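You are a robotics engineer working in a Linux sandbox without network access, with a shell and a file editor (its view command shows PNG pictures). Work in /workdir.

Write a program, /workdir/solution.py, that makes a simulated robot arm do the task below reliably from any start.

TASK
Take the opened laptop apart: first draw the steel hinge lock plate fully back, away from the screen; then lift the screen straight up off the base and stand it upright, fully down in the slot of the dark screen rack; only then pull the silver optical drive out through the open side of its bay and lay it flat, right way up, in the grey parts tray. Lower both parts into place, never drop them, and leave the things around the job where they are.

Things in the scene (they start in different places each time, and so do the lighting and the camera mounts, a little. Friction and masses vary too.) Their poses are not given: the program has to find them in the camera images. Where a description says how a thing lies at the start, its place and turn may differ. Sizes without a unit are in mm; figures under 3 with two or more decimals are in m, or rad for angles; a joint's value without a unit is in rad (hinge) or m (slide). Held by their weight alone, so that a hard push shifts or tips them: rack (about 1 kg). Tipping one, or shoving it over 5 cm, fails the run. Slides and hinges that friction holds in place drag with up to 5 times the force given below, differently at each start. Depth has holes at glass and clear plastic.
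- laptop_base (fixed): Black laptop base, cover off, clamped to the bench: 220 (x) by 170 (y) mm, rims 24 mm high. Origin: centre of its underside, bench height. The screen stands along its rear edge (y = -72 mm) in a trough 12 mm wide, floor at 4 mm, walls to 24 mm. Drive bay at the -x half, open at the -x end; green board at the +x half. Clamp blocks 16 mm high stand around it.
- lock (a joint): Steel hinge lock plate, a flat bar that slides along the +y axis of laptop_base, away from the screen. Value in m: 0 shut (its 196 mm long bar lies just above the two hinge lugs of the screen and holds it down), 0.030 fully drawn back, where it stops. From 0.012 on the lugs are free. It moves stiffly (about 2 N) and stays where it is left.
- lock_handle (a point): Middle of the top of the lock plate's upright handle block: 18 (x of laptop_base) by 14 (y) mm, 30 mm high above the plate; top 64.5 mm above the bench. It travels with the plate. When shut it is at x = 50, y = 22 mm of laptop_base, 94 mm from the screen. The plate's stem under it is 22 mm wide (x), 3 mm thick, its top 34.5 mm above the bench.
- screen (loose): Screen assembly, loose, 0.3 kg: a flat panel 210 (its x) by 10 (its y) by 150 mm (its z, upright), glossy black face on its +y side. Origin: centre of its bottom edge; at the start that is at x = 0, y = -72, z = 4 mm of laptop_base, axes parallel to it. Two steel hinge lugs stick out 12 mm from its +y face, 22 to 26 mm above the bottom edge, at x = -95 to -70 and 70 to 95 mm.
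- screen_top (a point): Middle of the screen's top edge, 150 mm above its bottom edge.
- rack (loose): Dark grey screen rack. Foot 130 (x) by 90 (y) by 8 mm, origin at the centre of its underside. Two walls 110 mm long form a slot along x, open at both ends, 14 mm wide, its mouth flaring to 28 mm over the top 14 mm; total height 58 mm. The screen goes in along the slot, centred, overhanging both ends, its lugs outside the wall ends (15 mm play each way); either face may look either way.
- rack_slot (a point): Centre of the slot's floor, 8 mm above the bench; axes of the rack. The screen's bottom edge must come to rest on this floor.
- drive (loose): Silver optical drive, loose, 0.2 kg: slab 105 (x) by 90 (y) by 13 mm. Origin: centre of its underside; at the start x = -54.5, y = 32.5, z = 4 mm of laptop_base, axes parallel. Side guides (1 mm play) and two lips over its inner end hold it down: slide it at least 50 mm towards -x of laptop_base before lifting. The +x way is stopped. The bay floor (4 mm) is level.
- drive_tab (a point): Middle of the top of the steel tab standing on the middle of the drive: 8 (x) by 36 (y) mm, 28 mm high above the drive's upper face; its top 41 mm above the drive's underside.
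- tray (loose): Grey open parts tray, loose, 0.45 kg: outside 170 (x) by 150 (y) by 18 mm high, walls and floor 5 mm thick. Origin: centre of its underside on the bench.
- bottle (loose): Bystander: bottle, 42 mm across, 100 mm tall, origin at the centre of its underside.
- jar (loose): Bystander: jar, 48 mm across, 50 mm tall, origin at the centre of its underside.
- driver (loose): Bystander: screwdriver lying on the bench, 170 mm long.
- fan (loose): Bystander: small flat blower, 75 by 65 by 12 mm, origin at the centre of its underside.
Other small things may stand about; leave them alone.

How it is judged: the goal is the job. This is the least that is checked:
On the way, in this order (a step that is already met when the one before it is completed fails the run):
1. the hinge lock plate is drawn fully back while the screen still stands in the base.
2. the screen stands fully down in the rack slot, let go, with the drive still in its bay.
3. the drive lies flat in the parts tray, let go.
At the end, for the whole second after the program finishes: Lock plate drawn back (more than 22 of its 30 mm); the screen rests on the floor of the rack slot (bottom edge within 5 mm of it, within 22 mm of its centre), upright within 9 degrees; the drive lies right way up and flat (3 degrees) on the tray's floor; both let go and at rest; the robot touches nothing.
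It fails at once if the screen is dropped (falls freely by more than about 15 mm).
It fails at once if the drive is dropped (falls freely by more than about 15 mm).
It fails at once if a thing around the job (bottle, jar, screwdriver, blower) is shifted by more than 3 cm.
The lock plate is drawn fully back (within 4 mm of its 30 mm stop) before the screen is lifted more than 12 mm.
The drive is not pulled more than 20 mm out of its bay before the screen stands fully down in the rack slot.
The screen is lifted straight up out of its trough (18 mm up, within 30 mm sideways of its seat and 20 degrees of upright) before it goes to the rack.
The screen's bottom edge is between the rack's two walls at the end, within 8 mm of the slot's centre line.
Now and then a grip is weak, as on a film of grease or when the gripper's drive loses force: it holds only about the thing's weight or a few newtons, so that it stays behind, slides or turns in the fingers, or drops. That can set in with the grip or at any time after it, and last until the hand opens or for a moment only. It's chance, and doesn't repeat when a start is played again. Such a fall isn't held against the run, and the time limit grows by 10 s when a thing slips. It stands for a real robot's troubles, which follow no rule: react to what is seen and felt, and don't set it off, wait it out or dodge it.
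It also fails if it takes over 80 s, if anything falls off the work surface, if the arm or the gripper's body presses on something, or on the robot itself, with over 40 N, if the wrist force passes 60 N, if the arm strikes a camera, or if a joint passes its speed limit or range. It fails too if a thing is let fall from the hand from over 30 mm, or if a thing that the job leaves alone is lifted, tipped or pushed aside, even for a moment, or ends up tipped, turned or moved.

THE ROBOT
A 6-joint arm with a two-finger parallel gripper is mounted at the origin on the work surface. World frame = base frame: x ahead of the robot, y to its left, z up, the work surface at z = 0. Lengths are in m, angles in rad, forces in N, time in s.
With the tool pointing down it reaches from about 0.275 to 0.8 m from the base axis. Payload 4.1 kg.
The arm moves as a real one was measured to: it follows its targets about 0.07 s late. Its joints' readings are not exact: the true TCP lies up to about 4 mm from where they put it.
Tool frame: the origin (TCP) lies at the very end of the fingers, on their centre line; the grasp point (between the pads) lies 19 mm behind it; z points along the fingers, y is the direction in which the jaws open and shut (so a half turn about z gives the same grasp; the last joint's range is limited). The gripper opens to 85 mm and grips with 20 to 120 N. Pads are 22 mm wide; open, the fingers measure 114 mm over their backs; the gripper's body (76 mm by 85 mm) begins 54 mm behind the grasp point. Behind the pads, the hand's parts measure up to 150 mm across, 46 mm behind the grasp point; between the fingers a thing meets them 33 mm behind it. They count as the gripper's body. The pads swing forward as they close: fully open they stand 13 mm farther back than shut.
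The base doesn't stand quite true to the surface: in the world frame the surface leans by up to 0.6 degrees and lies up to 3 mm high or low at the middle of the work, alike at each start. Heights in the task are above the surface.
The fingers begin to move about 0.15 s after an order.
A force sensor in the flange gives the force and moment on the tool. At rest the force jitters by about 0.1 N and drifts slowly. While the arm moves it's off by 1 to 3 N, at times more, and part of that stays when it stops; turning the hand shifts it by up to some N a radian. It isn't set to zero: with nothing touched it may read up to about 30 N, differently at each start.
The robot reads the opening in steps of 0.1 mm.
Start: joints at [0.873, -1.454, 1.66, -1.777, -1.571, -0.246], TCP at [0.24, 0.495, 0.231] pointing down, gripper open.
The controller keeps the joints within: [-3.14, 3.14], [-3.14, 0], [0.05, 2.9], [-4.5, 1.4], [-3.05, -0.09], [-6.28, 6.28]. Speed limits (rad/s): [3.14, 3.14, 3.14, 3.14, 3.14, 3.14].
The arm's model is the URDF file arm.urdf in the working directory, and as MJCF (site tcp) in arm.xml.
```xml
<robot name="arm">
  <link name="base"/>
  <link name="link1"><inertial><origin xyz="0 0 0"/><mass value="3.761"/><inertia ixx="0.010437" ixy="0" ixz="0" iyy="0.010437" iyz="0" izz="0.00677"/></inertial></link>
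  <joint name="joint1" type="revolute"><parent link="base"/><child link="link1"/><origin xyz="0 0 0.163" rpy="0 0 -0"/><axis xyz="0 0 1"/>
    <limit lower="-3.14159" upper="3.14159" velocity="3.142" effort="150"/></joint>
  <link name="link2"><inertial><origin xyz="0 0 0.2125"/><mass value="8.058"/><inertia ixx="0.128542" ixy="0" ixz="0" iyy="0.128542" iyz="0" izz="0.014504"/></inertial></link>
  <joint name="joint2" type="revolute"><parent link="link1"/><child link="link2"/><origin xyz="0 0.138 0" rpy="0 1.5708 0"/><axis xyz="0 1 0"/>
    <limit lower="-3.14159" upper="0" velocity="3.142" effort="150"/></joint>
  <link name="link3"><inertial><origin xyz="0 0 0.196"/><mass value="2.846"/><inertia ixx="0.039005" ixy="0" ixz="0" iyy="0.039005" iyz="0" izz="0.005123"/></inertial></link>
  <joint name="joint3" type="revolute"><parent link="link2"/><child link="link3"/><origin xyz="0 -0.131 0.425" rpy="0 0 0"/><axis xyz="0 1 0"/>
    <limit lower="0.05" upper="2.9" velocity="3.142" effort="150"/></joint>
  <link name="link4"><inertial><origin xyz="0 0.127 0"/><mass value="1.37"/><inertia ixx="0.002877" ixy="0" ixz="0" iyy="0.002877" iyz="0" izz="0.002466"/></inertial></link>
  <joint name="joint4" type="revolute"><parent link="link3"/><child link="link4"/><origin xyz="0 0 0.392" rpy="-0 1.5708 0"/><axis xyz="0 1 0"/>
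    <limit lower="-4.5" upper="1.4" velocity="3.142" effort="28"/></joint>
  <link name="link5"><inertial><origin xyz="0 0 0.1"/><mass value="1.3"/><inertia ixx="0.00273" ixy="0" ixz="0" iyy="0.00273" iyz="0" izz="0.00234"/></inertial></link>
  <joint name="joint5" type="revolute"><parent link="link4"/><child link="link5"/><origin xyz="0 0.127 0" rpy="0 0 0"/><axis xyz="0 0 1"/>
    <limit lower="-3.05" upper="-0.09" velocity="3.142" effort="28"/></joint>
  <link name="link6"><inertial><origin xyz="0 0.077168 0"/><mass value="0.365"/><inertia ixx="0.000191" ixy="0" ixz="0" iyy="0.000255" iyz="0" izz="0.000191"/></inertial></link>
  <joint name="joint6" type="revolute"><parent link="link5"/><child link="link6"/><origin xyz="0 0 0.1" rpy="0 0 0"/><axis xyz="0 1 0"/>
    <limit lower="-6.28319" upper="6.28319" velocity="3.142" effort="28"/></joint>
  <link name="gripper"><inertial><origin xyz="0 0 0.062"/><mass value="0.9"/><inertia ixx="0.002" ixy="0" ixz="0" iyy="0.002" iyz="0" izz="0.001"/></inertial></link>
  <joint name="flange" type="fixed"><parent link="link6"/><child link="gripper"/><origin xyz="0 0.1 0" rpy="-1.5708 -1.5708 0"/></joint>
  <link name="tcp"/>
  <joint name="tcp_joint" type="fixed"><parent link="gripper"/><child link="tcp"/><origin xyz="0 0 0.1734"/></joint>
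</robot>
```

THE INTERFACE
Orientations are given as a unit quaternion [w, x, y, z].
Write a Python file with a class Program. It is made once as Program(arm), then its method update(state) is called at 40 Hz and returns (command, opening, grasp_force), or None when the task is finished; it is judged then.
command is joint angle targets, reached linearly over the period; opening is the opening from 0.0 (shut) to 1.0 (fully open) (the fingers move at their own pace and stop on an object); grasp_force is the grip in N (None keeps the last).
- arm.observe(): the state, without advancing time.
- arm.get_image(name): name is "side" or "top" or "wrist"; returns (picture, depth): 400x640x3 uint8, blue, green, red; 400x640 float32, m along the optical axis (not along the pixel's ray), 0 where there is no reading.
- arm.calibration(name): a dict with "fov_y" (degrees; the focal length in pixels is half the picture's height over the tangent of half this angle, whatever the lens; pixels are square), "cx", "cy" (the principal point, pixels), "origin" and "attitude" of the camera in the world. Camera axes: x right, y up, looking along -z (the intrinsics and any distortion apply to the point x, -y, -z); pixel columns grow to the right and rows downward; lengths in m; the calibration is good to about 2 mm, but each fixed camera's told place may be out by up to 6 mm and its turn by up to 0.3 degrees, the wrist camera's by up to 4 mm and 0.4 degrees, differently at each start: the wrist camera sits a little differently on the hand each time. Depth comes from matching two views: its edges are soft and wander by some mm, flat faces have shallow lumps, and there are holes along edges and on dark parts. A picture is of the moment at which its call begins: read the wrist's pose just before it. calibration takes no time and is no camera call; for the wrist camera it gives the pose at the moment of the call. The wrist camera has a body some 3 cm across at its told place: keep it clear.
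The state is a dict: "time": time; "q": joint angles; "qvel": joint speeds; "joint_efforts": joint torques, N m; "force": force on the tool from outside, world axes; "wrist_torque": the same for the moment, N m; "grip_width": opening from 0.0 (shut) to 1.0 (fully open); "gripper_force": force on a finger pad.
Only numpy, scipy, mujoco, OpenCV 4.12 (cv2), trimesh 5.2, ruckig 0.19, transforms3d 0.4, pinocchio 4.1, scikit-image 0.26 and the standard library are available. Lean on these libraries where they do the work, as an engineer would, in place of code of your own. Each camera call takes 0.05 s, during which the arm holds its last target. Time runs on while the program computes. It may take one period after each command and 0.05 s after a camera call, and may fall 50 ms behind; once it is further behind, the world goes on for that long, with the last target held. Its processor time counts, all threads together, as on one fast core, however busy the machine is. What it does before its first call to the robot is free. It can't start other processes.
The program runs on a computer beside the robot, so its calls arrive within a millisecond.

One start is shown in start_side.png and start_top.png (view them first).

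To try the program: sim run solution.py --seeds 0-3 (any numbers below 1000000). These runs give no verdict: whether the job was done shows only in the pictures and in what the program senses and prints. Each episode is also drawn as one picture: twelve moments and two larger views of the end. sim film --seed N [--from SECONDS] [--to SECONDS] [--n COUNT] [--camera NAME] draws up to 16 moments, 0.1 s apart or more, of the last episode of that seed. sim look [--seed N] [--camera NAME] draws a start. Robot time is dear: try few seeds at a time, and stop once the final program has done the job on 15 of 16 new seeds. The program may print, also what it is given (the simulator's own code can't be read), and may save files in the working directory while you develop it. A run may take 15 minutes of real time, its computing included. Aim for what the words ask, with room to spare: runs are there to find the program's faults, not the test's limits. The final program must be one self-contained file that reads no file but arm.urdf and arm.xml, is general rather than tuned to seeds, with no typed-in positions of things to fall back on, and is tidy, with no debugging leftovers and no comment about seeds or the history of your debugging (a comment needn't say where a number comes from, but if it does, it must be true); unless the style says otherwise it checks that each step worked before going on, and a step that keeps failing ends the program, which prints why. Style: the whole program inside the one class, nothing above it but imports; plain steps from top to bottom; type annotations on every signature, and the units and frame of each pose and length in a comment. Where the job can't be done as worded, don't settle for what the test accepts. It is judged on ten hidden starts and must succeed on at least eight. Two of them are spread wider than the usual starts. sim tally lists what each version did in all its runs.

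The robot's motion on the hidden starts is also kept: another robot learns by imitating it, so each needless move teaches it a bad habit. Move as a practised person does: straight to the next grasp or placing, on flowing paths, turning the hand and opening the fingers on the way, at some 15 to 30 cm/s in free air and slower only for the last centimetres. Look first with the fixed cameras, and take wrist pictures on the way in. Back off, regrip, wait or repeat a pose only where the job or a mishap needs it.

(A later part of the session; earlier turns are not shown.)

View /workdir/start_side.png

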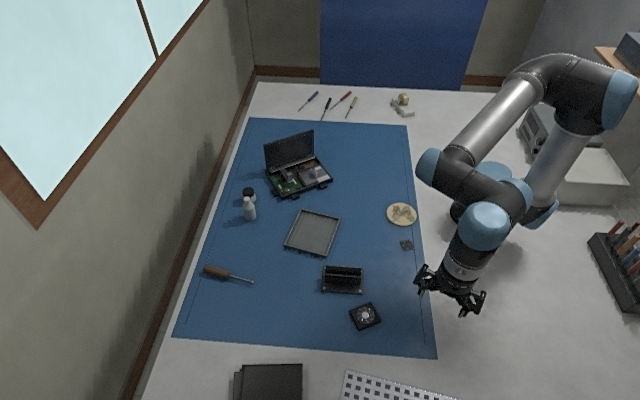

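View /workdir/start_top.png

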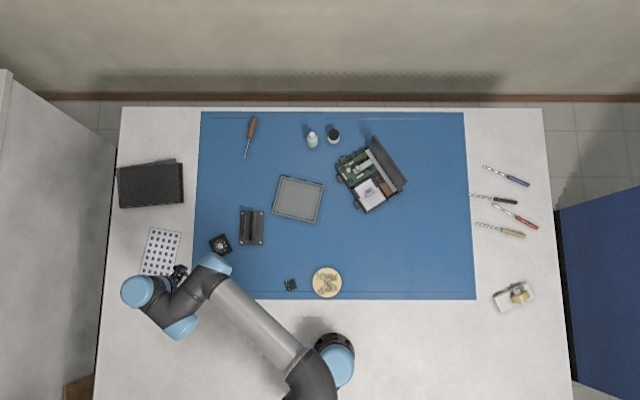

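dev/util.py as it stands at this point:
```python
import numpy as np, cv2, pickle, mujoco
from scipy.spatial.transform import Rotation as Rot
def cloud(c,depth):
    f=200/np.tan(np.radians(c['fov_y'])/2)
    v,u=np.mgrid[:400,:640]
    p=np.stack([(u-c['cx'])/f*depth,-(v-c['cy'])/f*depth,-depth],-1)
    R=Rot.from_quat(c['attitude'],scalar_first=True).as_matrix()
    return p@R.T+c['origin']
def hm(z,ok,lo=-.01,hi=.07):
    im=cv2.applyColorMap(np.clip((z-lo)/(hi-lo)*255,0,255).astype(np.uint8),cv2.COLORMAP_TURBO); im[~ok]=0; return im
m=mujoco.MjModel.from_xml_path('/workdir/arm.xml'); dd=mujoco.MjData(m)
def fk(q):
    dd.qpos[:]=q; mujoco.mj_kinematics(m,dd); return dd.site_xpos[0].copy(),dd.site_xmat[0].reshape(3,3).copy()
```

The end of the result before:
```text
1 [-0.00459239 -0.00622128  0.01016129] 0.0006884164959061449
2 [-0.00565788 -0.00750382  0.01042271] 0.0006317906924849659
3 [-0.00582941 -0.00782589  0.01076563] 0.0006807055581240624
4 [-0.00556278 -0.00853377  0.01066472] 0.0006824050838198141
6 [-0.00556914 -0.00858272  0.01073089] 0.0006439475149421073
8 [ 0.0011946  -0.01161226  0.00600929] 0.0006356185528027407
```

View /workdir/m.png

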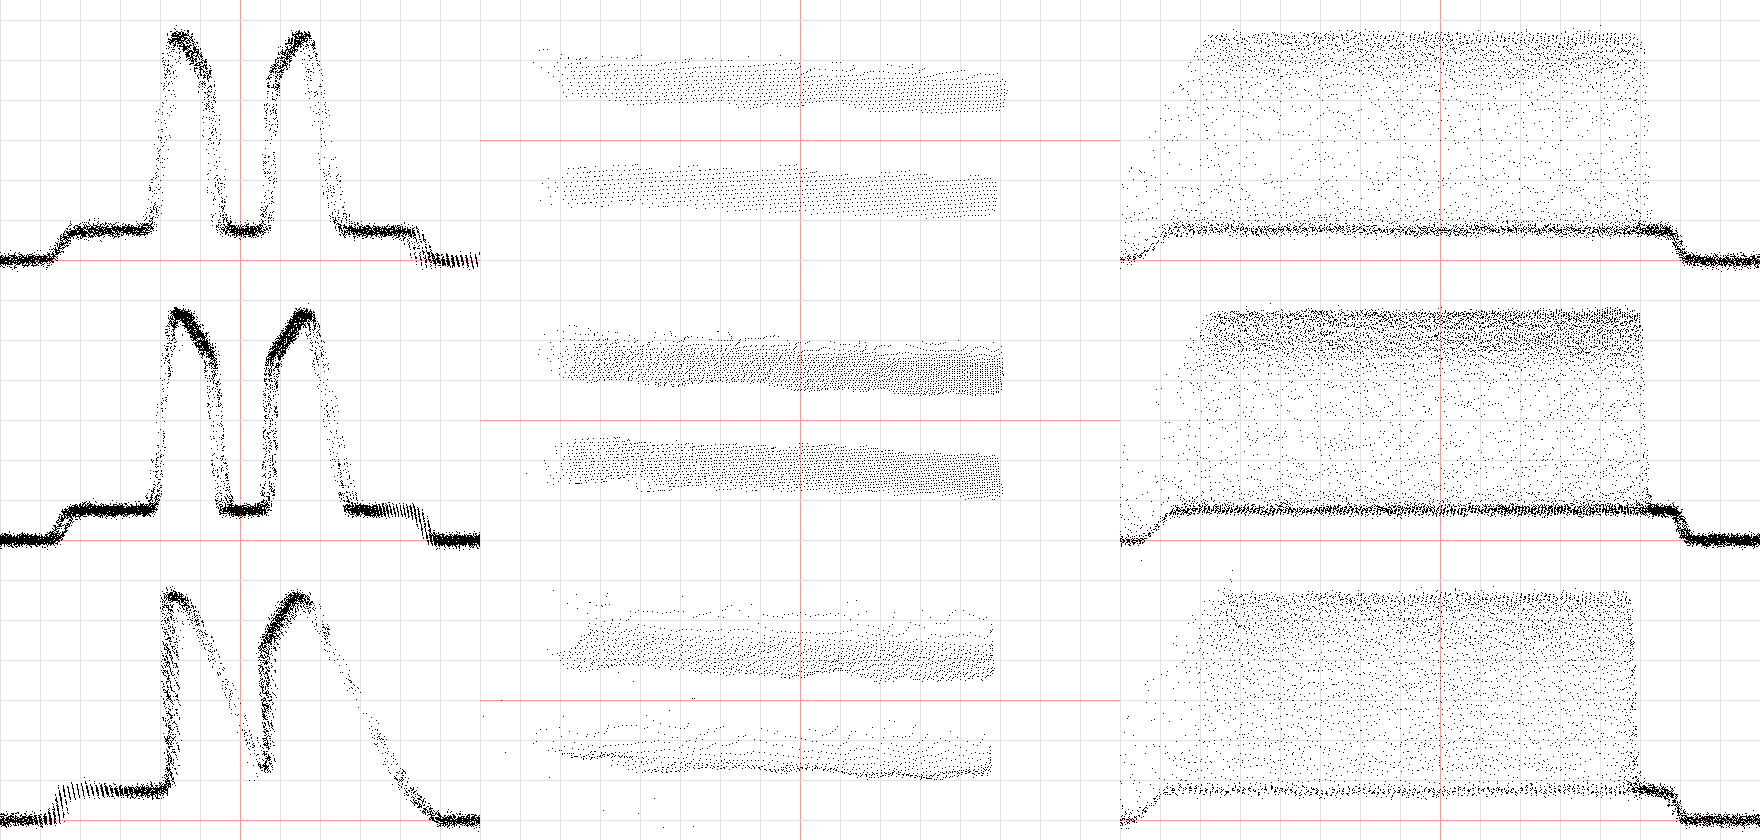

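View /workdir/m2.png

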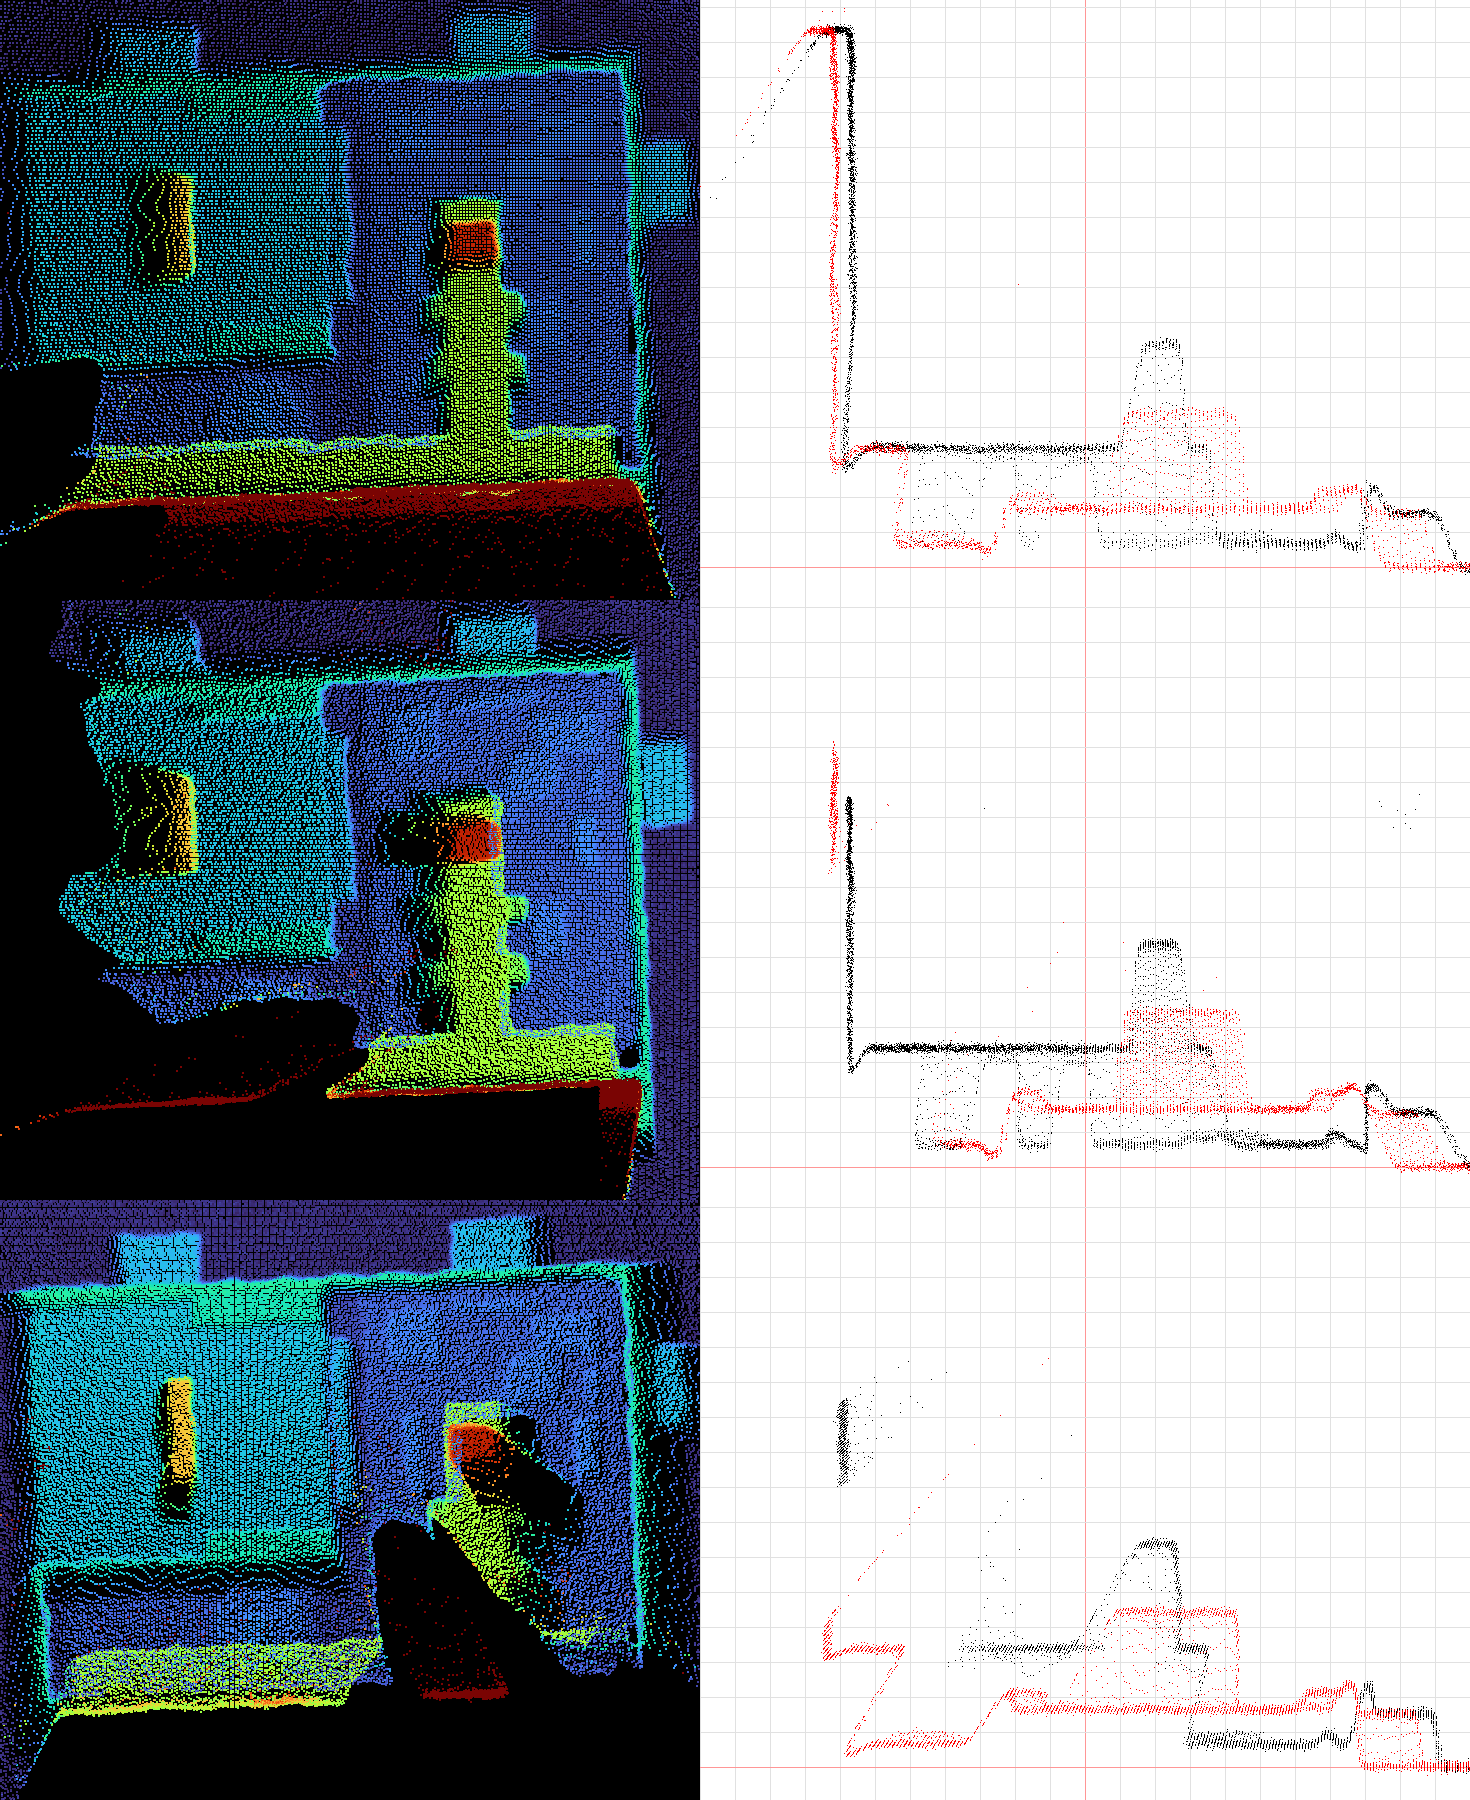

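```bash
cd /workdir; cat > solution.py <<'E'
from collections.abc import Callable, Generator
from typing import Any

import cv2
import mujoco
import numpy as np
import ruckig
from scipy import fft, ndimage
from scipy.spatial.transform import Rotation


class Program:
    """Draws the hinge lock, stands the screen in the rack and lays the drive in the tray."""

    PERIOD = 0.025
    STROKE = 0.085
    TRIES = 4
    FAST = 0.28
    CELL = 0.008
    CORNER = np.array([-0.08, -0.896])
    GRID = (128, 224)

    def __init__(self, arm: Any) -> None:
        self.arm = arm
        self.model = mujoco.MjModel.from_xml_path("arm.xml")
        self.data = mujoco.MjData(self.model)
        self.rng = np.random.default_rng(0)
        box = self.box
        self.screen_faces = box(-105, 105, -5, 5, 0, 150)
        self.handle_faces = box(41, 59, 15, 29, 34.5, 64.5)
        self.tab_faces = box(-4, 4, -18, 18, 13, 41)
        self.drive_faces = np.vstack([self.tab_faces, box(-52.5, 52.5, -45, 45, 0, 13)])
        self.laptop_faces = np.vstack([box(-105, 105, -77, -67, 4, 154), self.handle_faces,
                                       box(-58.5, -50.5, 14.5, 50.5, 17, 45)])
        flares = np.array([[[-55, 7, 44], [110, 0, 0], [0, 7, 14]],
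                           [[55, -7, 44], [-110, 0, 0], [0, -7, 14]]]) / 1000
        self.rack_faces = np.vstack([box(-65, 65, -45, 45, 0, 8), flares,
                                     box(-55, 55, 7, 17, 8, 44)[:4], box(-55, 55, -17, -7, 8, 44)[:4],
                                     box(-55, 55, 14, 18, 44, 57)[[0, 1, 3, 5]], box(-55, 55, -18, -14, 44, 57)[[0, 1, 2, 5]]])
        self.tray_faces = np.vstack([box(-85, 85, 70, 75, 0, 18), box(-85, 85, -75, -70, 0, 18),
                                     box(80, 85, -75, 75, 0, 18), box(-85, -80, -75, 75, 0, 18)])
        self.pad_faces = np.vstack([box(-11, 11, 42.5, 49, -50, -13), box(-11, 11, -49, -42.5, -50, -13)])
        self.templates = {
            "laptop": self.template([(-110, 110, -85, 85, 14), (-105, 105, -80, -64, 80), (-98, 98, -64, -46, 34),
                                     (39, 61, -46, 32, 36)], 2 * np.pi),
            "rack": self.template([(-65, 65, -45, 45, 8), (-55, 55, -18, 18, 40)], np.pi),
            "tray": self.template([(-85, 85, -75, 75, 6)], np.pi)}
        self.cells = (np.moveaxis(np.indices(self.GRID), 0, -1) + 0.5) * self.CELL + self.CORNER
        self.mount = np.eye(4)
        self.strokes = []
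        self.opening, self.squeeze = 1.0, 50.0
        self.give = np.zeros((3, 3))
        self.load = None
        self.steps = self.job()

    def update(self, state: dict) -> tuple[np.ndarray, float, float] | None:
        self.state = state
        self.tcp = self.tool_pose(state["q"])[:3, 3]
        try:
            next(self.steps)
        except StopIteration:
            return None
        except RuntimeError as reason:
            print(f"Stopped: {reason}")
            return None
        self.advance()
        return self.joints, self.opening, self.squeeze

    def note(self, *a): pass

    # ---- the job

    def job(self):
        self.joints = self.state["q"].copy()
        tool = self.tool_pose(self.joints)
        self.goal = np.r_[tool[:3, 3], self.yaw_of(tool)]
        self.tare()
        self.calibrate_mount()
        self.survey()
        yield from self.draw_lock()
        yield from self.move_screen()
        yield from self.move_drive()

    def draw_lock(self):
        grip = np.array([0.050, 0.023, 0.043])
        yaw = self.nearest(self.yaw_of(self.laptop), np.pi, np.arctan2(self.laptop[1, 3], self.laptop[0, 3]))
        self.set_off(np.r_[self.at(self.laptop, grip)[:2], 0.17, yaw])
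        yield from self.until(lambda: self.way_left() < 0.07)
        self.laptop, share = self.locate(self.look(), self.laptop_faces, self.laptop, 0.038)
        self.opening = 0.038 / self.STROKE
        self.mark_laptop(True)
        self.come_down(self.hand(self.laptop, grip))
        ok = yield from self.grasp(0.014)
        self.note('grasp', ok)
        along = self.laptop[:3, 1]
        self.give = np.eye(3) - np.outer(along, along)
        felt = yield from self.press(along, 0.029, 0.06, 16.0)
        self.note('lock', felt, np.linalg.inv(self.laptop) @ np.r_[self.tcp, 1])
        yield from self.release(0.038)

    def move_screen(self):
        self.screen = self.laptop @ self.shift([0, -0.072, 0.004])
        grip = np.array([0, 0, 0.112])
        self.set_off(self.hand(self.screen, [0, 0, 0.175]))
        yield from self.until(lambda: self.way_left() < 0.09)
        points = self.look()
        handle, share = self.locate(points, self.handle_faces, self.laptop @ self.shift([0, 0.03, 0]), 0.038, (0, 1))
        self.screen, share = self.locate(points, self.screen_faces, self.screen, 0.07, (1, 5), 0.004)
        self.note('travel', (np.linalg.inv(self.laptop) @ handle)[:3, 3], (np.linalg.inv(self.laptop) @ self.screen)[:3, 3])
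        self.come_down(self.hand(self.screen, grip))
        ok = yield from self.grasp(0.010)
        self.note('grasp', ok)
        held = np.linalg.inv(self.tool_pose(self.state["q"])) @ self.screen
        self.mark_laptop(False)
        self.load = (-0.105, 0.105, -0.017, 0.017, -grip[2])
        self.give = np.outer(self.screen[:3, 1], self.screen[:3, 1])
        z = self.tcp[2]
        self.set_off(self.hand(self.rack, [0, 0, 0.2]), 0.8)
        yield from self.until(lambda: self.tcp[2] > z + 0.012)
        self.in_hand(self.look(), self.screen_faces, held)
        yield from self.until(lambda: self.tcp[2] > z + 0.025)
        self.give = np.zeros((3, 3))
        yield from self.until(lambda: self.way_left() < 0.12)
        points = self.look()
        self.in_hand(points, self.screen_faces, held)
        self.rack, share = self.locate(points, self.rack_faces, self.rack, 0.003, top=0.065)
        seat = self.hand(self.rack, grip + [0, 0, 0.008])
        self.come_down(seat + [0, 0, 0.006, 0], 0.12)
        yield from self.until(lambda: self.tcp[2] < seat[2] + 0.065)
        self.tare()
        self.give = np.outer(self.rack[:3, 1], self.rack[:3, 1])
        felt = yield from self.press(-self.rack[:3, 2], 0.006, 0.0, 5.0)
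        self.note('seat', felt, self.tcp - seat[:3])
        yield from self.release(0.036)
        self.screen = self.rack @ self.shift([0, 0, 0.008])
        self.mark(self.screen, (-0.105, 0.105, -0.008, 0.008), 0.158)

    def move_drive(self):
        self.drive = self.laptop @ self.shift([-0.0545, 0.0325, 0.004])
        grip = np.array([-0.0005, 0, 0.018])
        self.set_off(self.hand(self.drive, [0, 0, 0.12], np.pi / 2))
        yield from self.until(lambda: self.tcp[2] > 0.165)
        s, share = self.locate(self.look(), self.screen_faces, self.screen, 0.07, (1, 2, 5), 0.008, top=0.17)
        self.note('screen in rack', (np.linalg.inv(self.rack) @ s)[:3, 3])
        yield from self.until(lambda: self.way_left() < 0.04)
        self.drive, share = self.locate(self.look(), self.tab_faces, self.drive, 0.027, (0, 1), 0.004)
        self.note('drive', (np.linalg.inv(self.laptop) @ self.drive)[:3, 3])
        self.come_down(self.hand(self.drive, grip, np.pi / 2))
        ok = yield from self.grasp(0.008)
        self.note('grasp', ok)
        held = np.linalg.inv(self.tool_pose(self.state["q"])) @ self.drive
        out = -self.laptop[:3, 0]
        self.give = np.eye(3) - np.outer(out, out)
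        self.steer(self.goal + np.r_[out * 0.064, 0], 0.10)
        yield from self.until(lambda: self.way_left() < 0.003)
        self.give = np.zeros((3, 3))
        self.load = (-0.045, 0.045, -0.053, 0.053, -grip[2])
        self.set_off(self.hand(self.tray, [0, 0, 0.09], 0, np.pi / 2), 0.8)
        yield from self.until(lambda: self.way_left() < 0.04)
        points = self.look()
        self.in_hand(points, self.drive_faces, held)
        self.tray, share = self.locate(points, self.tray_faces, self.tray, 0.009, top=0.025)
        seat = self.hand(self.tray, grip + [0, 0, 0.005], 0, np.pi / 2)
        self.come_down(seat + [0, 0, 0.006, 0], 0.15)
        yield from self.until(lambda: self.tcp[2] < seat[2] + 0.03)
        self.tare()
        felt = yield from self.press(-self.tray[:3, 2], 0.006, 0.0, 4.5)
        self.note('seat', felt, self.tcp - seat[:3])
        yield from self.release(0.036)
        drive = self.tool_pose(self.state["q"]) @ held
        self.steer(self.goal + [0, 0, 0.09, 0])
        yield from self.until(lambda: not self.strokes)
        d, share = self.locate(self.look(), self.drive_faces, drive, 0.012, (0, 1, 2, 3, 4, 5), 0.005)
        self.note('drive in tray', np.round(np.linalg.inv(self.tray) @ d, 4))

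    def in_hand(self, points, faces, held):
        expected = self.seen_from @ held
        local = self.into(self.seen_from, points)
        near = points[(local[:, 0] > 0.016) & (local[:, 2] > -0.06) & (np.abs(local[:, 1]) < 0.06) & (local[:, 2] < 0.02) & ((local[:, 0] > 0.042) | (local[:, 2] > -0.045))]
        pose, share = self.fit(near, faces, expected, (2, 4))
        d = np.linalg.inv(expected) @ pose
        self.note('in hand', d[:3, 3], Rotation.from_matrix(d[:3, :3]).as_rotvec(), share)

    # ---- hand

    def grasp(self, width):
        yield from self.until(lambda: self.tcp[2] - self.goal[2] < 0.012)
        self.opening = 0.0
        yield from self.until(lambda: not self.strokes)
        self.tare()
        yield from self.until(lambda: self.state["gripper_force"] > 25, 1.0)
        return abs(self.state["grip_width"] * self.STROKE - width) < 0.003

    def release(self, width):
        start = self.state["grip_width"]
        self.opening = width / self.STROKE
        self.give = np.zeros((3, 3))
        self.load = None
        yield from self.until(lambda: self.state["grip_width"] > start + 0.06, 1.0)

    def press(self, direction, distance, speed, limit):
        if speed:
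            self.steer(self.goal + np.r_[direction * (distance - 0.004), 0], speed)
            distance = 0.004
        yield from self.until(lambda: np.linalg.norm(self.goal[:3] - self.planned(0)[:3]) < 0.003)
        self.steer(self.goal + np.r_[direction * (distance + 0.005), 0], 0.012)
        yield from self.until(lambda: -self.force() @ direction > limit or not self.strokes)
        felt = bool(self.strokes)
        self.halt()
        return felt

    def tare(self):
        self.zero = self.state["force"].copy()

    def force(self):
        return self.state["force"] - self.zero

    # ---- motion

    def until(self, done, patience=12.0):
        deadline = self.state["time"] + patience
        while not done():
            if self.state["time"] > deadline:
                return False
            yield
        return True

    def profile(self, step, speed, push):
        length = max(np.linalg.norm(step[:3]), 0.2 * abs(step[3]), 1e-5)
        ask = ruckig.InputParameter(1)
        ask.current_position, ask.target_position = [0.0], [length]
        ask.max_velocity, ask.max_acceleration, ask.max_jerk = [speed], [push], [6.0]
        path = ruckig.Trajectory(1)
        ruckig.Ruckig(1).calculate(ask, path)
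        times = np.arange(0, path.duration + self.PERIOD, self.PERIOD)
        return np.array([path.at_time(min(t, path.duration))[0][0] for t in times]) / length

    def steer(self, goal, speed=FAST, push=0.8, delay=0):
        step = goal - self.goal
        self.strokes.append(np.outer(np.r_[np.ones(delay), 1 - self.profile(step, speed, push)], step))
        self.goal = np.array(goal)

    def planned(self, ticks):
        return self.goal - sum(s[np.minimum(ticks, len(s) - 1)] for s in self.strokes) + np.zeros(np.shape(ticks) + (4,))

    def way_left(self):
        return float(np.linalg.norm(self.goal[:2] - self.tcp[:2]))

    def halt(self):
        self.goal = np.r_[self.tcp, self.planned(0)[3]]
        self.strokes = []

    def set_off(self, goal, push=0.8):
        start, step = self.goal.copy(), goal - self.goal
        progress = self.profile(step * [1, 1, 0, 1], self.FAST, 0.7)
        safe = self.safe_height(start + np.outer(progress, step))
        height = max(safe.max() + 0.003, goal[2])
        delay = 0
        if height > start[2]:
            self.steer(np.r_[start[:2], height, start[3]], 0.22, push)
            safe[progress * np.linalg.norm(step[:2]) < 0.001] = -1
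            while np.any(self.planned(np.arange(len(safe)) + delay)[:, 2] < safe):
                delay += 1
        self.steer(np.r_[goal[:2], height, goal[3]], self.FAST, 0.7, delay)

    def come_down(self, goal, speed=0.2):
        self.steer(np.r_[goal[:2], self.goal[2], goal[3]])
        path = self.planned(np.arange(max(map(len, self.strokes))))
        safe = np.minimum(self.safe_height(path), path[:, 2])
        safe[np.linalg.norm(path[:, :2] - goal[:2], axis=1) < 0.001] = -1
        step = goal - self.goal
        drop = step[2] * self.profile(step, speed, 0.6)
        delay = 0
        while np.any(path[:, 2] + drop[np.clip(np.arange(len(path)) - delay, 0, len(drop) - 1)] < safe - 0.004):
            delay += 1
        self.steer(goal, speed, 0.6, delay)

    def safe_height(self, path):
        parts = [(-0.012, 0.012, -0.035, 0.035, 0.0), (-0.04, 0.04, -0.068, 0.068, 0.04), (0.04, 0.09, -0.03, 0.03, 0.125)]
        parts += [self.load] if self.load else []
        raised = (self.heights > 0.012) & np.all((self.cells > path[:, :2].min(0) - 0.14) & (self.cells < path[:, :2].max(0) + 0.14), axis=-1)
        offset = (self.cells[raised] @ [1, 1j] - (path[:, :2] @ [1, 1j])[:, None]) * np.exp(-1j * path[:, 3:])
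        x, y, safe = offset.real, offset.imag, np.zeros(len(path))
        for x0, x1, y0, y1, bottom in parts:
            under = (x > x0 - 0.018) & (x < x1 + 0.018) & (y > y0 - 0.018) & (y < y1 + 0.018)
            safe = np.maximum(safe, (under * self.heights[raised]).max(1, initial=0) + 0.022 - bottom)
        return safe

    def advance(self):
        push = self.give @ self.force()
        excess = np.linalg.norm(push) - 3.0
        if excess > 0:
            self.goal[:3] += push / np.linalg.norm(push) * min(0.0004 * excess, 0.008) * self.PERIOD
        self.strokes = [s[1:] for s in self.strokes if len(s) > 1]
        pose = self.planned(0)
        attitude = Rotation.from_euler("xz", [np.pi, pose[3]]).as_matrix()
        jacobian = np.zeros((6, 6))
        for _ in range(3):
            tool = self.tool_pose(self.joints)
            mujoco.mj_comPos(self.model, self.data)
            mujoco.mj_jacSite(self.model, self.data, jacobian[:3], jacobian[3:], 0)
            error = np.r_[pose[:3] - tool[:3, 3], Rotation.from_matrix(attitude @ tool[:3, :3].T).as_rotvec()]
            self.joints = self.joints + np.linalg.solve(jacobian, error)

    def tool_pose(self, joints):
        self.data.qpos[:] = joints
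        mujoco.mj_kinematics(self.model, self.data)
        pose = self.shift(self.data.site_xpos[0])
        pose[:3, :3] = self.data.site_xmat[0].reshape(3, 3)
        return pose

    def hand(self, thing, point, turn=0.0, period=np.pi):
        return np.r_[self.at(thing, point), self.nearest(self.yaw_of(thing) + turn, period, self.goal[3])]

    # ---- seeing

    def cloud(self, lens, depth, stride, steep):
        focal = depth.shape[0] / 2 / np.tan(np.radians(lens["fov_y"]) / 2)
        kernel = np.ones((3, 3), np.uint8)
        spread = cv2.dilate(depth, kernel) - cv2.erode(np.where(depth > 0, depth, np.float32(99)), kernel)
        row, column = np.nonzero(((depth > 0) & (spread < steep * 2 * depth / focal))[::stride, ::stride])
        row, column = row * stride, column * stride
        z = depth[row, column]
        local = np.c_[(column - lens["cx"]) / focal * z, (lens["cy"] - row) / focal * z, -z]
        return local @ Rotation.from_quat(lens["attitude"], scalar_first=True).as_matrix().T + lens["origin"], row, column

    def look(self):
        self.seen_from = self.tool_pose(self.arm.observe()["q"])
        lens = self.arm.calibration("wrist")
        points, _, _ = self.cloud(lens, self.arm.get_image("wrist")[1], 2, 6.0)
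        fix = self.seen_from @ self.mount @ np.linalg.inv(self.seen_from)
        self.eye = self.at(fix, lens["origin"])
        return self.at(fix, points)

    def calibrate_mount(self):
        points = self.look()
        local = self.into(self.seen_from, points)
        pads = (np.abs(local[:, 2] + 0.032) < 0.012) & (np.abs(local[:, 1]) < 0.05) & (np.abs(local[:, 0]) < 0.018)
        pose, share = self.fit(points[pads], self.pad_faces, self.seen_from, (0, 1, 5), 0.006)
        self.mount = np.linalg.inv(pose) @ self.seen_from
        self.note('mount', self.mount[:3, 3], self.yaw_of(self.mount), share)

    def bench(self, points, tolerances):
        points = points[::max(1, len(points) // 3000)]
        terms = np.c_[points[:, :2], np.ones(len(points))]
        plane = np.array([0, 0, np.percentile(points[np.abs(points[:, 2]) < 0.02, 2], 30)])
        for tolerance in tolerances:
            flat = np.abs(points[:, 2] - terms @ plane) < tolerance
            plane = np.linalg.lstsq(terms[flat], points[flat, 2], rcond=None)[0]
        return plane

    def locate(self, points, faces, guess, low, free=(0, 1, 5), lift=0.0, top=0.16):
        around = np.linalg.norm(points[:, :2] - guess[:2, 3], axis=1) < 0.25
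        plane = self.bench(points[around], (0.004, 0.002, 0.0015))
        pose = self.shift([*guess[:2, 3], plane @ [*guess[:2, 3], 1] + lift])
        pose[:3, :3] = (Rotation.from_rotvec([plane[1], -plane[0], 0]) * Rotation.from_euler("z", self.yaw_of(guess))).as_matrix()
        height = points[:, 2] - points[:, :2] @ plane[:2] - plane[2]
        points = points[around & (height > low) & (height < top)]
        pose, share = self.fit(points, faces, pose, free)
        self.note('locate', np.round(pose[:3, 3] - guess[:3, 3], 4), round(self.yaw_of(pose) - self.yaw_of(guess), 4), share)
        return pose, share

    def fit(self, points, faces, pose, free, reach=0.03):
        corners = np.vstack([faces[:, 0], faces.sum(1)])
        local = self.into(pose, points)
        points = points[np.all((local > corners.min(0) - reach) & (local < corners.max(0) + reach), axis=1)]
        if len(points) < 30:
            return pose, 0.0
        points = self.rng.permutation(points)[:1200]
        normals = np.cross(faces[:, 1], faces[:, 2])
        facing = np.sum(normals * (self.into(pose, self.eye) - faces[:, 0]), axis=1) > 0
        faces, normals = faces[facing], normals[facing]
        axes = np.concatenate([faces[:, 1:], normals[:, None]], axis=1)
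        size = np.linalg.norm(axes, axis=2)
        axes, size = axes / size[..., None], size * [1, 1, 0]
        origins = np.einsum("fij,fj->fi", axes, faces[:, 0])
        free = list(free)
        for scale in np.geomspace(reach / 2, 0.001, 16):
            local = self.into(pose, points[:500] if scale > 0.002 else points)
            gaps = (local @ axes.reshape(-1, 3).T).reshape(len(local), -1, 3) - origins
            gaps -= np.clip(gaps, 0, size)
            closest = np.einsum("nfi,nfi->nf", gaps, gaps).argmin(1)
            gap = np.einsum("ni,nij->nj", gaps[np.arange(len(local)), closest], axes[closest])
            distance = np.linalg.norm(gap, axis=1) + 1e-9
            away = gap / distance[:, None]
            slope = np.c_[away, np.cross(local, away) / 0.05][:, free]
            weighted = slope.T / (1 + (distance / scale) ** 2) ** 2
            step = np.zeros(6)
            step[free] = np.linalg.solve(weighted @ slope + 0.5 * np.eye(len(free)), weighted @ distance)
            move = self.shift(step[:3])
            move[:3, :3] = Rotation.from_rotvec(step[3:] / 0.05).as_matrix()
            pose = pose @ move
        return pose, float(np.mean(distance < 0.002))

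    def template(self, blocks, turn):
        yaws = np.arange(0, turn - 1e-6, np.pi / 24)
        x, y = np.meshgrid(*(fft.fftfreq(n, 1 / n) * self.CELL * 1000 for n in self.GRID), indexing="ij")
        spectra = []
        for yaw in yaws:
            local = (x + 1j * y) * np.exp(-1j * yaw)
            shape = np.zeros(self.GRID)
            for x0, x1, y0, y1, height in blocks:
                shape[(local.real > x0) & (local.real < x1) & (local.imag > y0) & (local.imag < y1)] = height / 50
            window = (np.abs(local.real) < blocks[0][1] + 18) & (np.abs(local.imag) < blocks[0][3] + 18)
            terms = np.array([np.ones(self.GRID), -2.0 * (shape > 0), -2 * shape, (shape > 0) + shape ** 2])
            spectra.append(fft.rfft2(np.float32(terms * window / window.sum())).conj())
        return yaws, np.array(spectra)

    def survey(self):
        count, foreign, level = np.zeros((3, *self.GRID))
        self.heights = np.zeros(self.GRID)
        for name in ("top", "side"):
            lens = self.arm.calibration(name)
            picture, depth = self.arm.get_image(name)
            points, row, column = self.cloud(lens, depth, 1, 6.0)
            cell = np.floor((points[:, :2] - self.CORNER) / self.CELL).astype(int)
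            keep = np.all((cell >= 0) & (cell < self.GRID), axis=1) & (points[:, 2] > -0.03) & (points[:, 2] < 0.19)
            points, cell = points[keep], np.ravel_multi_index(cell[keep].T, self.GRID)
            colour = picture[row[keep], column[keep]].astype(np.float32)
            colour /= colour.sum(1, keepdims=True) + 1
            ahead = (points[:, 0] > np.abs(points[:, 1])) & (np.hypot(points[:, 0], points[:, 1]) < 0.8)
            plane = self.bench(points[ahead], (0.015, 0.01, 0.008))
            height = points[:, 2] - points[:, :2] @ plane[:2] - plane[2]
            mat = np.median(colour[ahead][::10], axis=0)
            odd = np.clip(2 * np.linalg.norm(colour - mat, axis=1) / np.linalg.norm(mat - 1 / 3) - 0.6, 0, 1)
            for total, value in ((count, None), (foreign, odd), (level, np.minimum(height, 0.08) / 0.05)):
                total += np.bincount(cell, value, total.size).reshape(self.GRID)
            np.maximum.at(self.heights.reshape(-1), cell, height)
        seen = count > 0
        foreign, level = foreign / np.maximum(count, 1), level / np.maximum(count, 1)
        self.heights = ndimage.rank_filter(self.heights, -3, size=3)
        spectra = fft.rfft2(np.float32([foreign ** 2 + level ** 2 + 0.7 * ~seen, foreign, level, seen]))
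        radius = np.linalg.norm(self.cells, axis=-1)
        room = (radius > 0.28) & (radius < 0.85) & (self.cells[..., 0] > 0.1)
        poses = []
        for name, (yaws, template) in self.templates.items():
            cost = np.where(room, fft.irfft2(np.einsum("ycij,cij->yij", template, spectra)), np.inf)
            turn, *cell = np.unravel_index(cost.argmin(), cost.shape)
            pose = self.shift([*self.cells[tuple(cell)], 0])
            pose[:3, :3] = Rotation.from_euler("z", yaws[turn]).as_matrix()
            poses.append(pose)
            room &= np.linalg.norm(self.cells - pose[:2, 3], axis=-1) > 0.11
            self.note(name, pose[:2, 3], round(self.yaw_of(pose), 3), cost.min(), cost[:, room].min())
        self.laptop, self.rack, self.tray = poses
        self.mark(self.rack, (-0.055, 0.055, -0.02, 0.02), 0.058)
        self.mark(self.tray, (-0.085, 0.085, -0.075, 0.075), 0.018)

    def mark(self, thing, area, height):
        x, y, _ = np.moveaxis(self.into(thing, np.dstack([self.cells, np.zeros(self.GRID)])), -1, 0)
        self.heights[(x > area[0]) & (x < area[1]) & (y > area[2]) & (y < area[3])] = height

    def mark_laptop(self, screen):
        self.mark(self.laptop, (-0.135, 0.135, -0.125, 0.105), 0.0)
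        self.mark(self.laptop, (-0.11, 0.11, -0.085, 0.085), 0.035)
        self.mark(self.laptop, (-0.062, -0.047, 0.012, 0.053), 0.045)
        self.mark(self.laptop, (0.038, 0.062, 0.012, 0.062), 0.065)
        if screen:
            self.mark(self.laptop, (-0.105, 0.105, -0.078, -0.066), 0.154)

    # ---- geometry

    @staticmethod
    def box(x0, x1, y0, y1, z0, z1):
        low = np.array([x0, y0, z0]) / 1000
        edges = np.diag([x1 - x0, y1 - y0, z1 - z0]) / 1000
        faces = []
        for axis in range(3):
            a, b, c = np.roll(edges, -axis, axis=0)
            faces += [(low, c, b), (low + a, b, c)]
        return np.array(faces)

    @staticmethod
    def shift(offset):
        pose = np.eye(4)
        pose[:3, 3] = offset
        return pose

    @staticmethod
    def at(pose, points):
        return np.asarray(points) @ pose[:3, :3].T + pose[:3, 3]

    @staticmethod
    def into(pose, points):
        return (points - pose[:3, 3]) @ pose[:3, :3]

    @staticmethod
    def yaw_of(pose):
        return float(np.arctan2(pose[1, 0], pose[0, 0]))

    @staticmethod
    def nearest(angle, period, to):
        return angle - period * round((angle - to) / period)
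E
cat > dev/off.py <<'E'
import sys,glob,pickle,time,os
os.environ['OMP_NUM_THREADS']='1';os.environ['OPENBLAS_NUM_THREADS']='1'
os.chdir('/workdir'); sys.path[:0]=['/workdir','/workdir/dev']
import numpy as np, cv2
from solution import Program
from util import hm
np.set_printoptions(precision=4,suppress=True,linewidth=200)
class Arm:
    def __init__(s,d): s.d=d; s.w=d['w'][0] if 'w' in d else d['wrist']+(d['st'],)
    def observe(s): return s.w[3]
    def calibration(s,n): return s.w[0] if n=='wrist' else s.d[n][0]
    def get_image(s,n): return s.w[1:3] if n=='wrist' else s.d[n][1:3]
if __name__=='__main__':
    H=[]
    for f in sorted(glob.glob('data/[gp]_*')):
        d=pickle.load(open(f,'rb')); a=Arm(d); p=Program(a); p.note=print; print(f)
        t=time.process_time(); p.calibrate_mount(); t1=time.process_time(); p.survey(); print('time',t1-t,time.process_time()-t1)
        H.append(hm(p.heights,p.heights>0,0,.16)[::-1,::-1])
        if f[5]=='p':
            for i,k,low,top in((1,'rack',.003,.065),(2,'rack',.003,.065),(3,'rack',.003,.065),(4,'rack',.003,.065),(4,'laptop',.038,.16),(5,'laptop',.038,.16)):
                a.w=d['w'][i]; p.note=lambda*a:0; t=time.process_time(); pts=p.look(); g=getattr(p,k); F=getattr(p,k+'_faces')
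                o,sh=p.locate(pts,F,g,low,top=top); t=time.process_time()-t
                E=[]
                for _ in range(20):
                    e=np.random.uniform(-1,1,3)*[.02,.02,.15]; m=p.shift([*e[:2],0]); m[:2,:2]=[[np.cos(e[2]),-np.sin(e[2])],[np.sin(e[2]),np.cos(e[2])]]
                    q,s2=p.locate(pts,F,o@m,low,top=top); dd=np.linalg.inv(o)@q; E.append([*dd[:2,3],p.yaw_of(dd)])
                print(i,k,o[:3,3],round(p.yaw_of(o),4),round(sh,2),'t',round(t,3),'max dev',np.abs(E).max(0),np.std(E,0))
    cv2.imwrite('m.png',cv2.resize(np.vstack([np.hstack(H[i:i+4]) for i in(0,4)]),None,fx=2,fy=2,interpolation=0))
E
python dev/off.py
```

View /workdir/m.png

```text
data/g_358943.pkl
mount [ 0.002  0.003 -0.   ] 0.0007225933098174262 0.9735099337748344
laptop [ 0.572 -0.132] 0.131 0.1737391 0.3457187
rack [0.628 0.132] 3.011 0.14165893 0.2601219
tray [0.476 0.372] 0.131 0.045769557 0.23531298
time 0.009882993000000007 0.09993383799999994
data/g_384461.pkl
mount [0.0005 0.0008 0.    ] 0.0032477152988125675 0.9980430528375733
laptop [ 0.644 -0.204] -0.131 0.2043638 0.35155174
rack [0.5   0.084] 3.011 0.18137915 0.28305182
tray [0.516 0.3  ] 0.916 0.0511665 0.23053892
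time 0.007256562000000022 0.09818983800000003
data/g_471839.pkl
mount [0.0038 0.     0.    ] -0.0010698585232255793 1.0
laptop [ 0.612 -0.236] 0.131 0.16982971 0.32890508
rack [0.524 0.196] 0.131 0.09125587 0.28710634
tray [0.62  0.044] 3.011 0.029838597 0.21992142
time 0.006971772999999959 0.10017452900000001
data/g_476294.pkl
mount [-0.0026 -0.0007  0.    ] -0.003779839728810807 1.0
laptop [ 0.588 -0.26 ] -0.654 0.1747531 0.33338752
rack [0.524 0.404] 0.131 0.09513947 0.27975318
tray [0.524 0.164] 0.0 0.026515689 0.22339098
time 0.006413862999999909 0.08553243199999994
data/g_542164.pkl
mount [ 0.0026 -0.0009 -0.    ] 0.00044512239262707283 1.0
laptop [ 0.516 -0.196] -0.524 0.15360874 0.35495308
rack [0.668 0.188] 3.011 0.102513656 0.29023075
tray [0.564 0.036] 2.356 0.043581013 0.2220751
time 0.0065089730000000845 0.1087445520000001
data/g_612608.pkl
mount [0.0001 0.0001 0.    ] 0.0005570205554543446 1.0
laptop [ 0.524 -0.236] -0.262 0.15715358 0.32337463
rack [ 0.66 -0.02] 0.262 0.101647995 0.30148834
tray [0.628 0.268] 1.44 0.039501976 0.2254663
time 0.006826892999999945 0.10299425899999992
data/p_349319.pkl
mount [ 0.0008  0.0017 -0.    ] 0.0035921139436969475 1.0
laptop [ 0.596 -0.196] 0.131 0.19285265 0.35672292
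rack [0.524 0.1  ] 0.0 0.13385828 0.2980227
tray [0.628 0.356] 0.916 0.033688545 0.22753866
time 0.006956943000000049 0.09130595499999994
1 rack [0.5159 0.0979 0.0071] 0.0246 0.87 t 0.011 max dev [0.0018 0.0005 0.0133] [0.0005 0.0001 0.0067]
2 rack [0.5183 0.0985 0.0067] 0.0331 0.92 t 0.01 max dev [0.0016 0.0002 0.0051] [0.0009 0.0001 0.0019]
3 rack [0.5163 0.0976 0.007 ] 0.0401 0.93 t 0.011 max dev [0.0007 0.0151 0.0433] [0.0001 0.0033 0.0096]
4 rack [0.5153 0.0971 0.0069] 0.0305 0.88 t 0.011 max dev [0.0051 0.0241 0.2888] [0.0012 0.0087 0.1093]
4 laptop [ 0.5864 -0.192   0.0091] 0.1717 0.99 t 0.01 max dev [0.0016 0.0001 0.0006] [0.0006 0.     0.0003]
5 laptop [ 0.587  -0.192   0.0089] 0.1707 0.99 t 0.01 max dev [0.0011 0.0001 0.0011] [0.0005 0.     0.0003]
data/p_745116.pkl
mount [ 0.0007 -0.0008 -0.    ] -0.0012525662034522174 1.0
laptop [ 0.564 -0.244] -0.131 0.20241994 0.34909898
rack [0.476 0.356] 0.131 0.09366707 0.29432565
tray [0.612 0.188] 0.524 0.04296698 0.22698385
time 0.006857432999999968 0.08756268399999989
1 rack [0.4711 0.3499 0.0074] 0.1535 0.89 t 0.01 max dev [0.0008 0.0007 0.012 ] [0.0005 0.0002 0.0058]
2 rack [0.4711 0.3501 0.0071] 0.1531 0.92 t 0.011 max dev [0.0024 0.0003 0.0085] [0.001  0.0001 0.004 ]
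3 rack [0.4682 0.3495 0.008 ] 0.1506 0.86 t 0.01 max dev [0.0033 0.0243 0.2945] [0.0008 0.008  0.0641]
4 rack [0.476  0.356  0.0115] 0.1309 0.0 t 0.006 max dev [0.0177 0.0193 0.1419] [0.0115 0.012  0.0842]
4 laptop [ 0.5605 -0.238   0.0109] -0.0585 0.99 t 0.009 max dev [0.0031 0.0001 0.0012] [0.0009 0.     0.0005]
5 laptop [ 0.5608 -0.2383  0.0108] -0.0588 0.99 t 0.01 max dev [0.0024 0.0001 0.0015] [0.0006 0.     0.0004]
```

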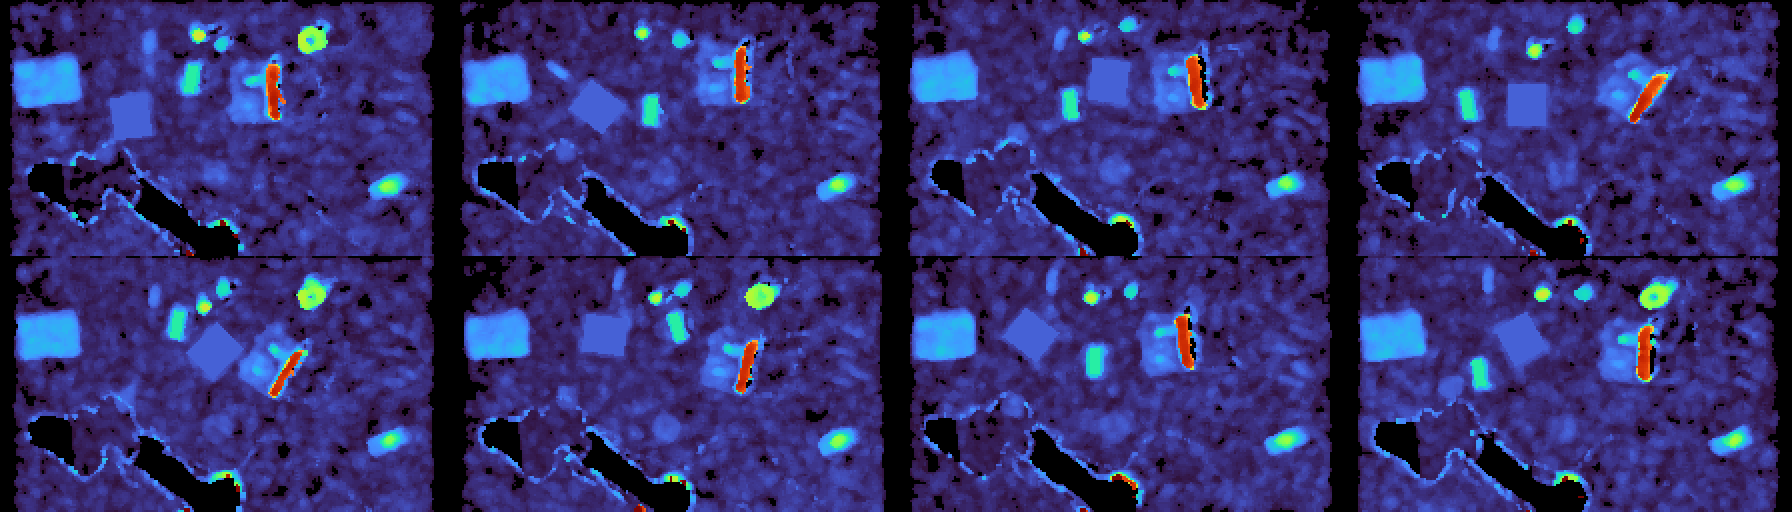

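```bash
cd /workdir; python - <<'E'
s=open('solution.py').read()
s=s.replace("""        pose, share = self.fit(points, faces, pose, free)
""","""        pose, share = max((self.fit(points, faces, pose @ self.shift([0, y, 0]), free) for y in starts), key=lambda fit: fit[1])
""").replace("lift=0.0, top=0.16):","lift=0.0, top=0.16, starts=(0,)):")
s=s.replace("np.geomspace(reach / 2, 0.001, 16)","np.geomspace(reach / 2, 0.001, 30)").replace("points[:500] if scale > 0.002 else points","points[:400] if scale > 0.0015 else points").replace("[:1200]","[:1500]")
s=s.replace("self.rack, 0.003, top=0.065)","self.rack, 0.012, top=0.065, starts=(-0.014, 0, 0.014))")
s=s.replace("self.rack_faces = np.vstack([box(-65, 65, -45, 45, 0, 8), flares,","self.rack_faces = np.vstack([flares,")
open('solution.py','w').write(s)
s=open('dev/off.py').read()
s=s.replace(".003,.065",".012,.065").replace("top=top)","top=top,starts=(-.014,0,.014) if k=='rack' else (0,))").replace("p.note=print; print(f)","p.note=lambda*a:0").replace("; print('time',t1-t,time.process_time()-t1)","")
open('dev/off.py','w').write(s)
E
python dev/off.py
```

```text
1 rack [0.516  0.0982 0.0071] 0.0216 0.86 t 0.025 max dev [0.0005 0.0003 0.0063] [0.0001 0.0001 0.002 ]
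2 rack [0.5168 0.0986 0.0067] 0.0312 0.97 t 0.022 max dev [0.0027 0.0001 0.0011] [0.0008 0.     0.0005]
3 rack [0.5162 0.0976 0.007 ] 0.0381 0.95 t 0.025 max dev [0.0001 0.     0.0015] [0.     0.     0.0005]
4 rack [0.5157 0.0971 0.0069] 0.0341 0.84 t 0.023 max dev [0.     0.     0.0008] [0.     0.     0.0002]
4 laptop [ 0.5876 -0.1918  0.0091] 0.1718 0.99 t 0.012 max dev [0.0023 0.     0.0004] [0.0007 0.     0.0002]
5 laptop [ 0.5868 -0.192   0.0089] 0.1711 0.99 t 0.012 max dev [0.0017 0.0001 0.001 ] [0.0006 0.     0.0004]
1 rack [0.4694 0.35   0.0074] 0.1567 0.87 t 0.023 max dev [0.0022 0.0002 0.0067] [0.001  0.0001 0.0027]
2 rack [0.4705 0.3502 0.0071] 0.1508 0.96 t 0.023 max dev [0.003  0.0001 0.0025] [0.0016 0.     0.0005]
3 rack [0.4675 0.3494 0.008 ] 0.1501 0.84 t 0.031 max dev [0.0015 0.     0.0014] [0.0005 0.     0.0005]
4 rack [0.4778 0.3421 0.0114] 0.1309 0.0 t 0.008 max dev [0.0199 0.0308 0.15  ] [0.0111 0.011  0.0829]
4 laptop [ 0.5614 -0.2381  0.0109] -0.0581 0.98 t 0.018 max dev [0.0021 0.0001 0.0011] [0.0008 0.     0.0004]
5 laptop [ 0.5609 -0.2383  0.0108] -0.0578 0.99 t 0.018 max dev [0.0014 0.0001 0.0012] [0.0004 0.     0.0003]
```

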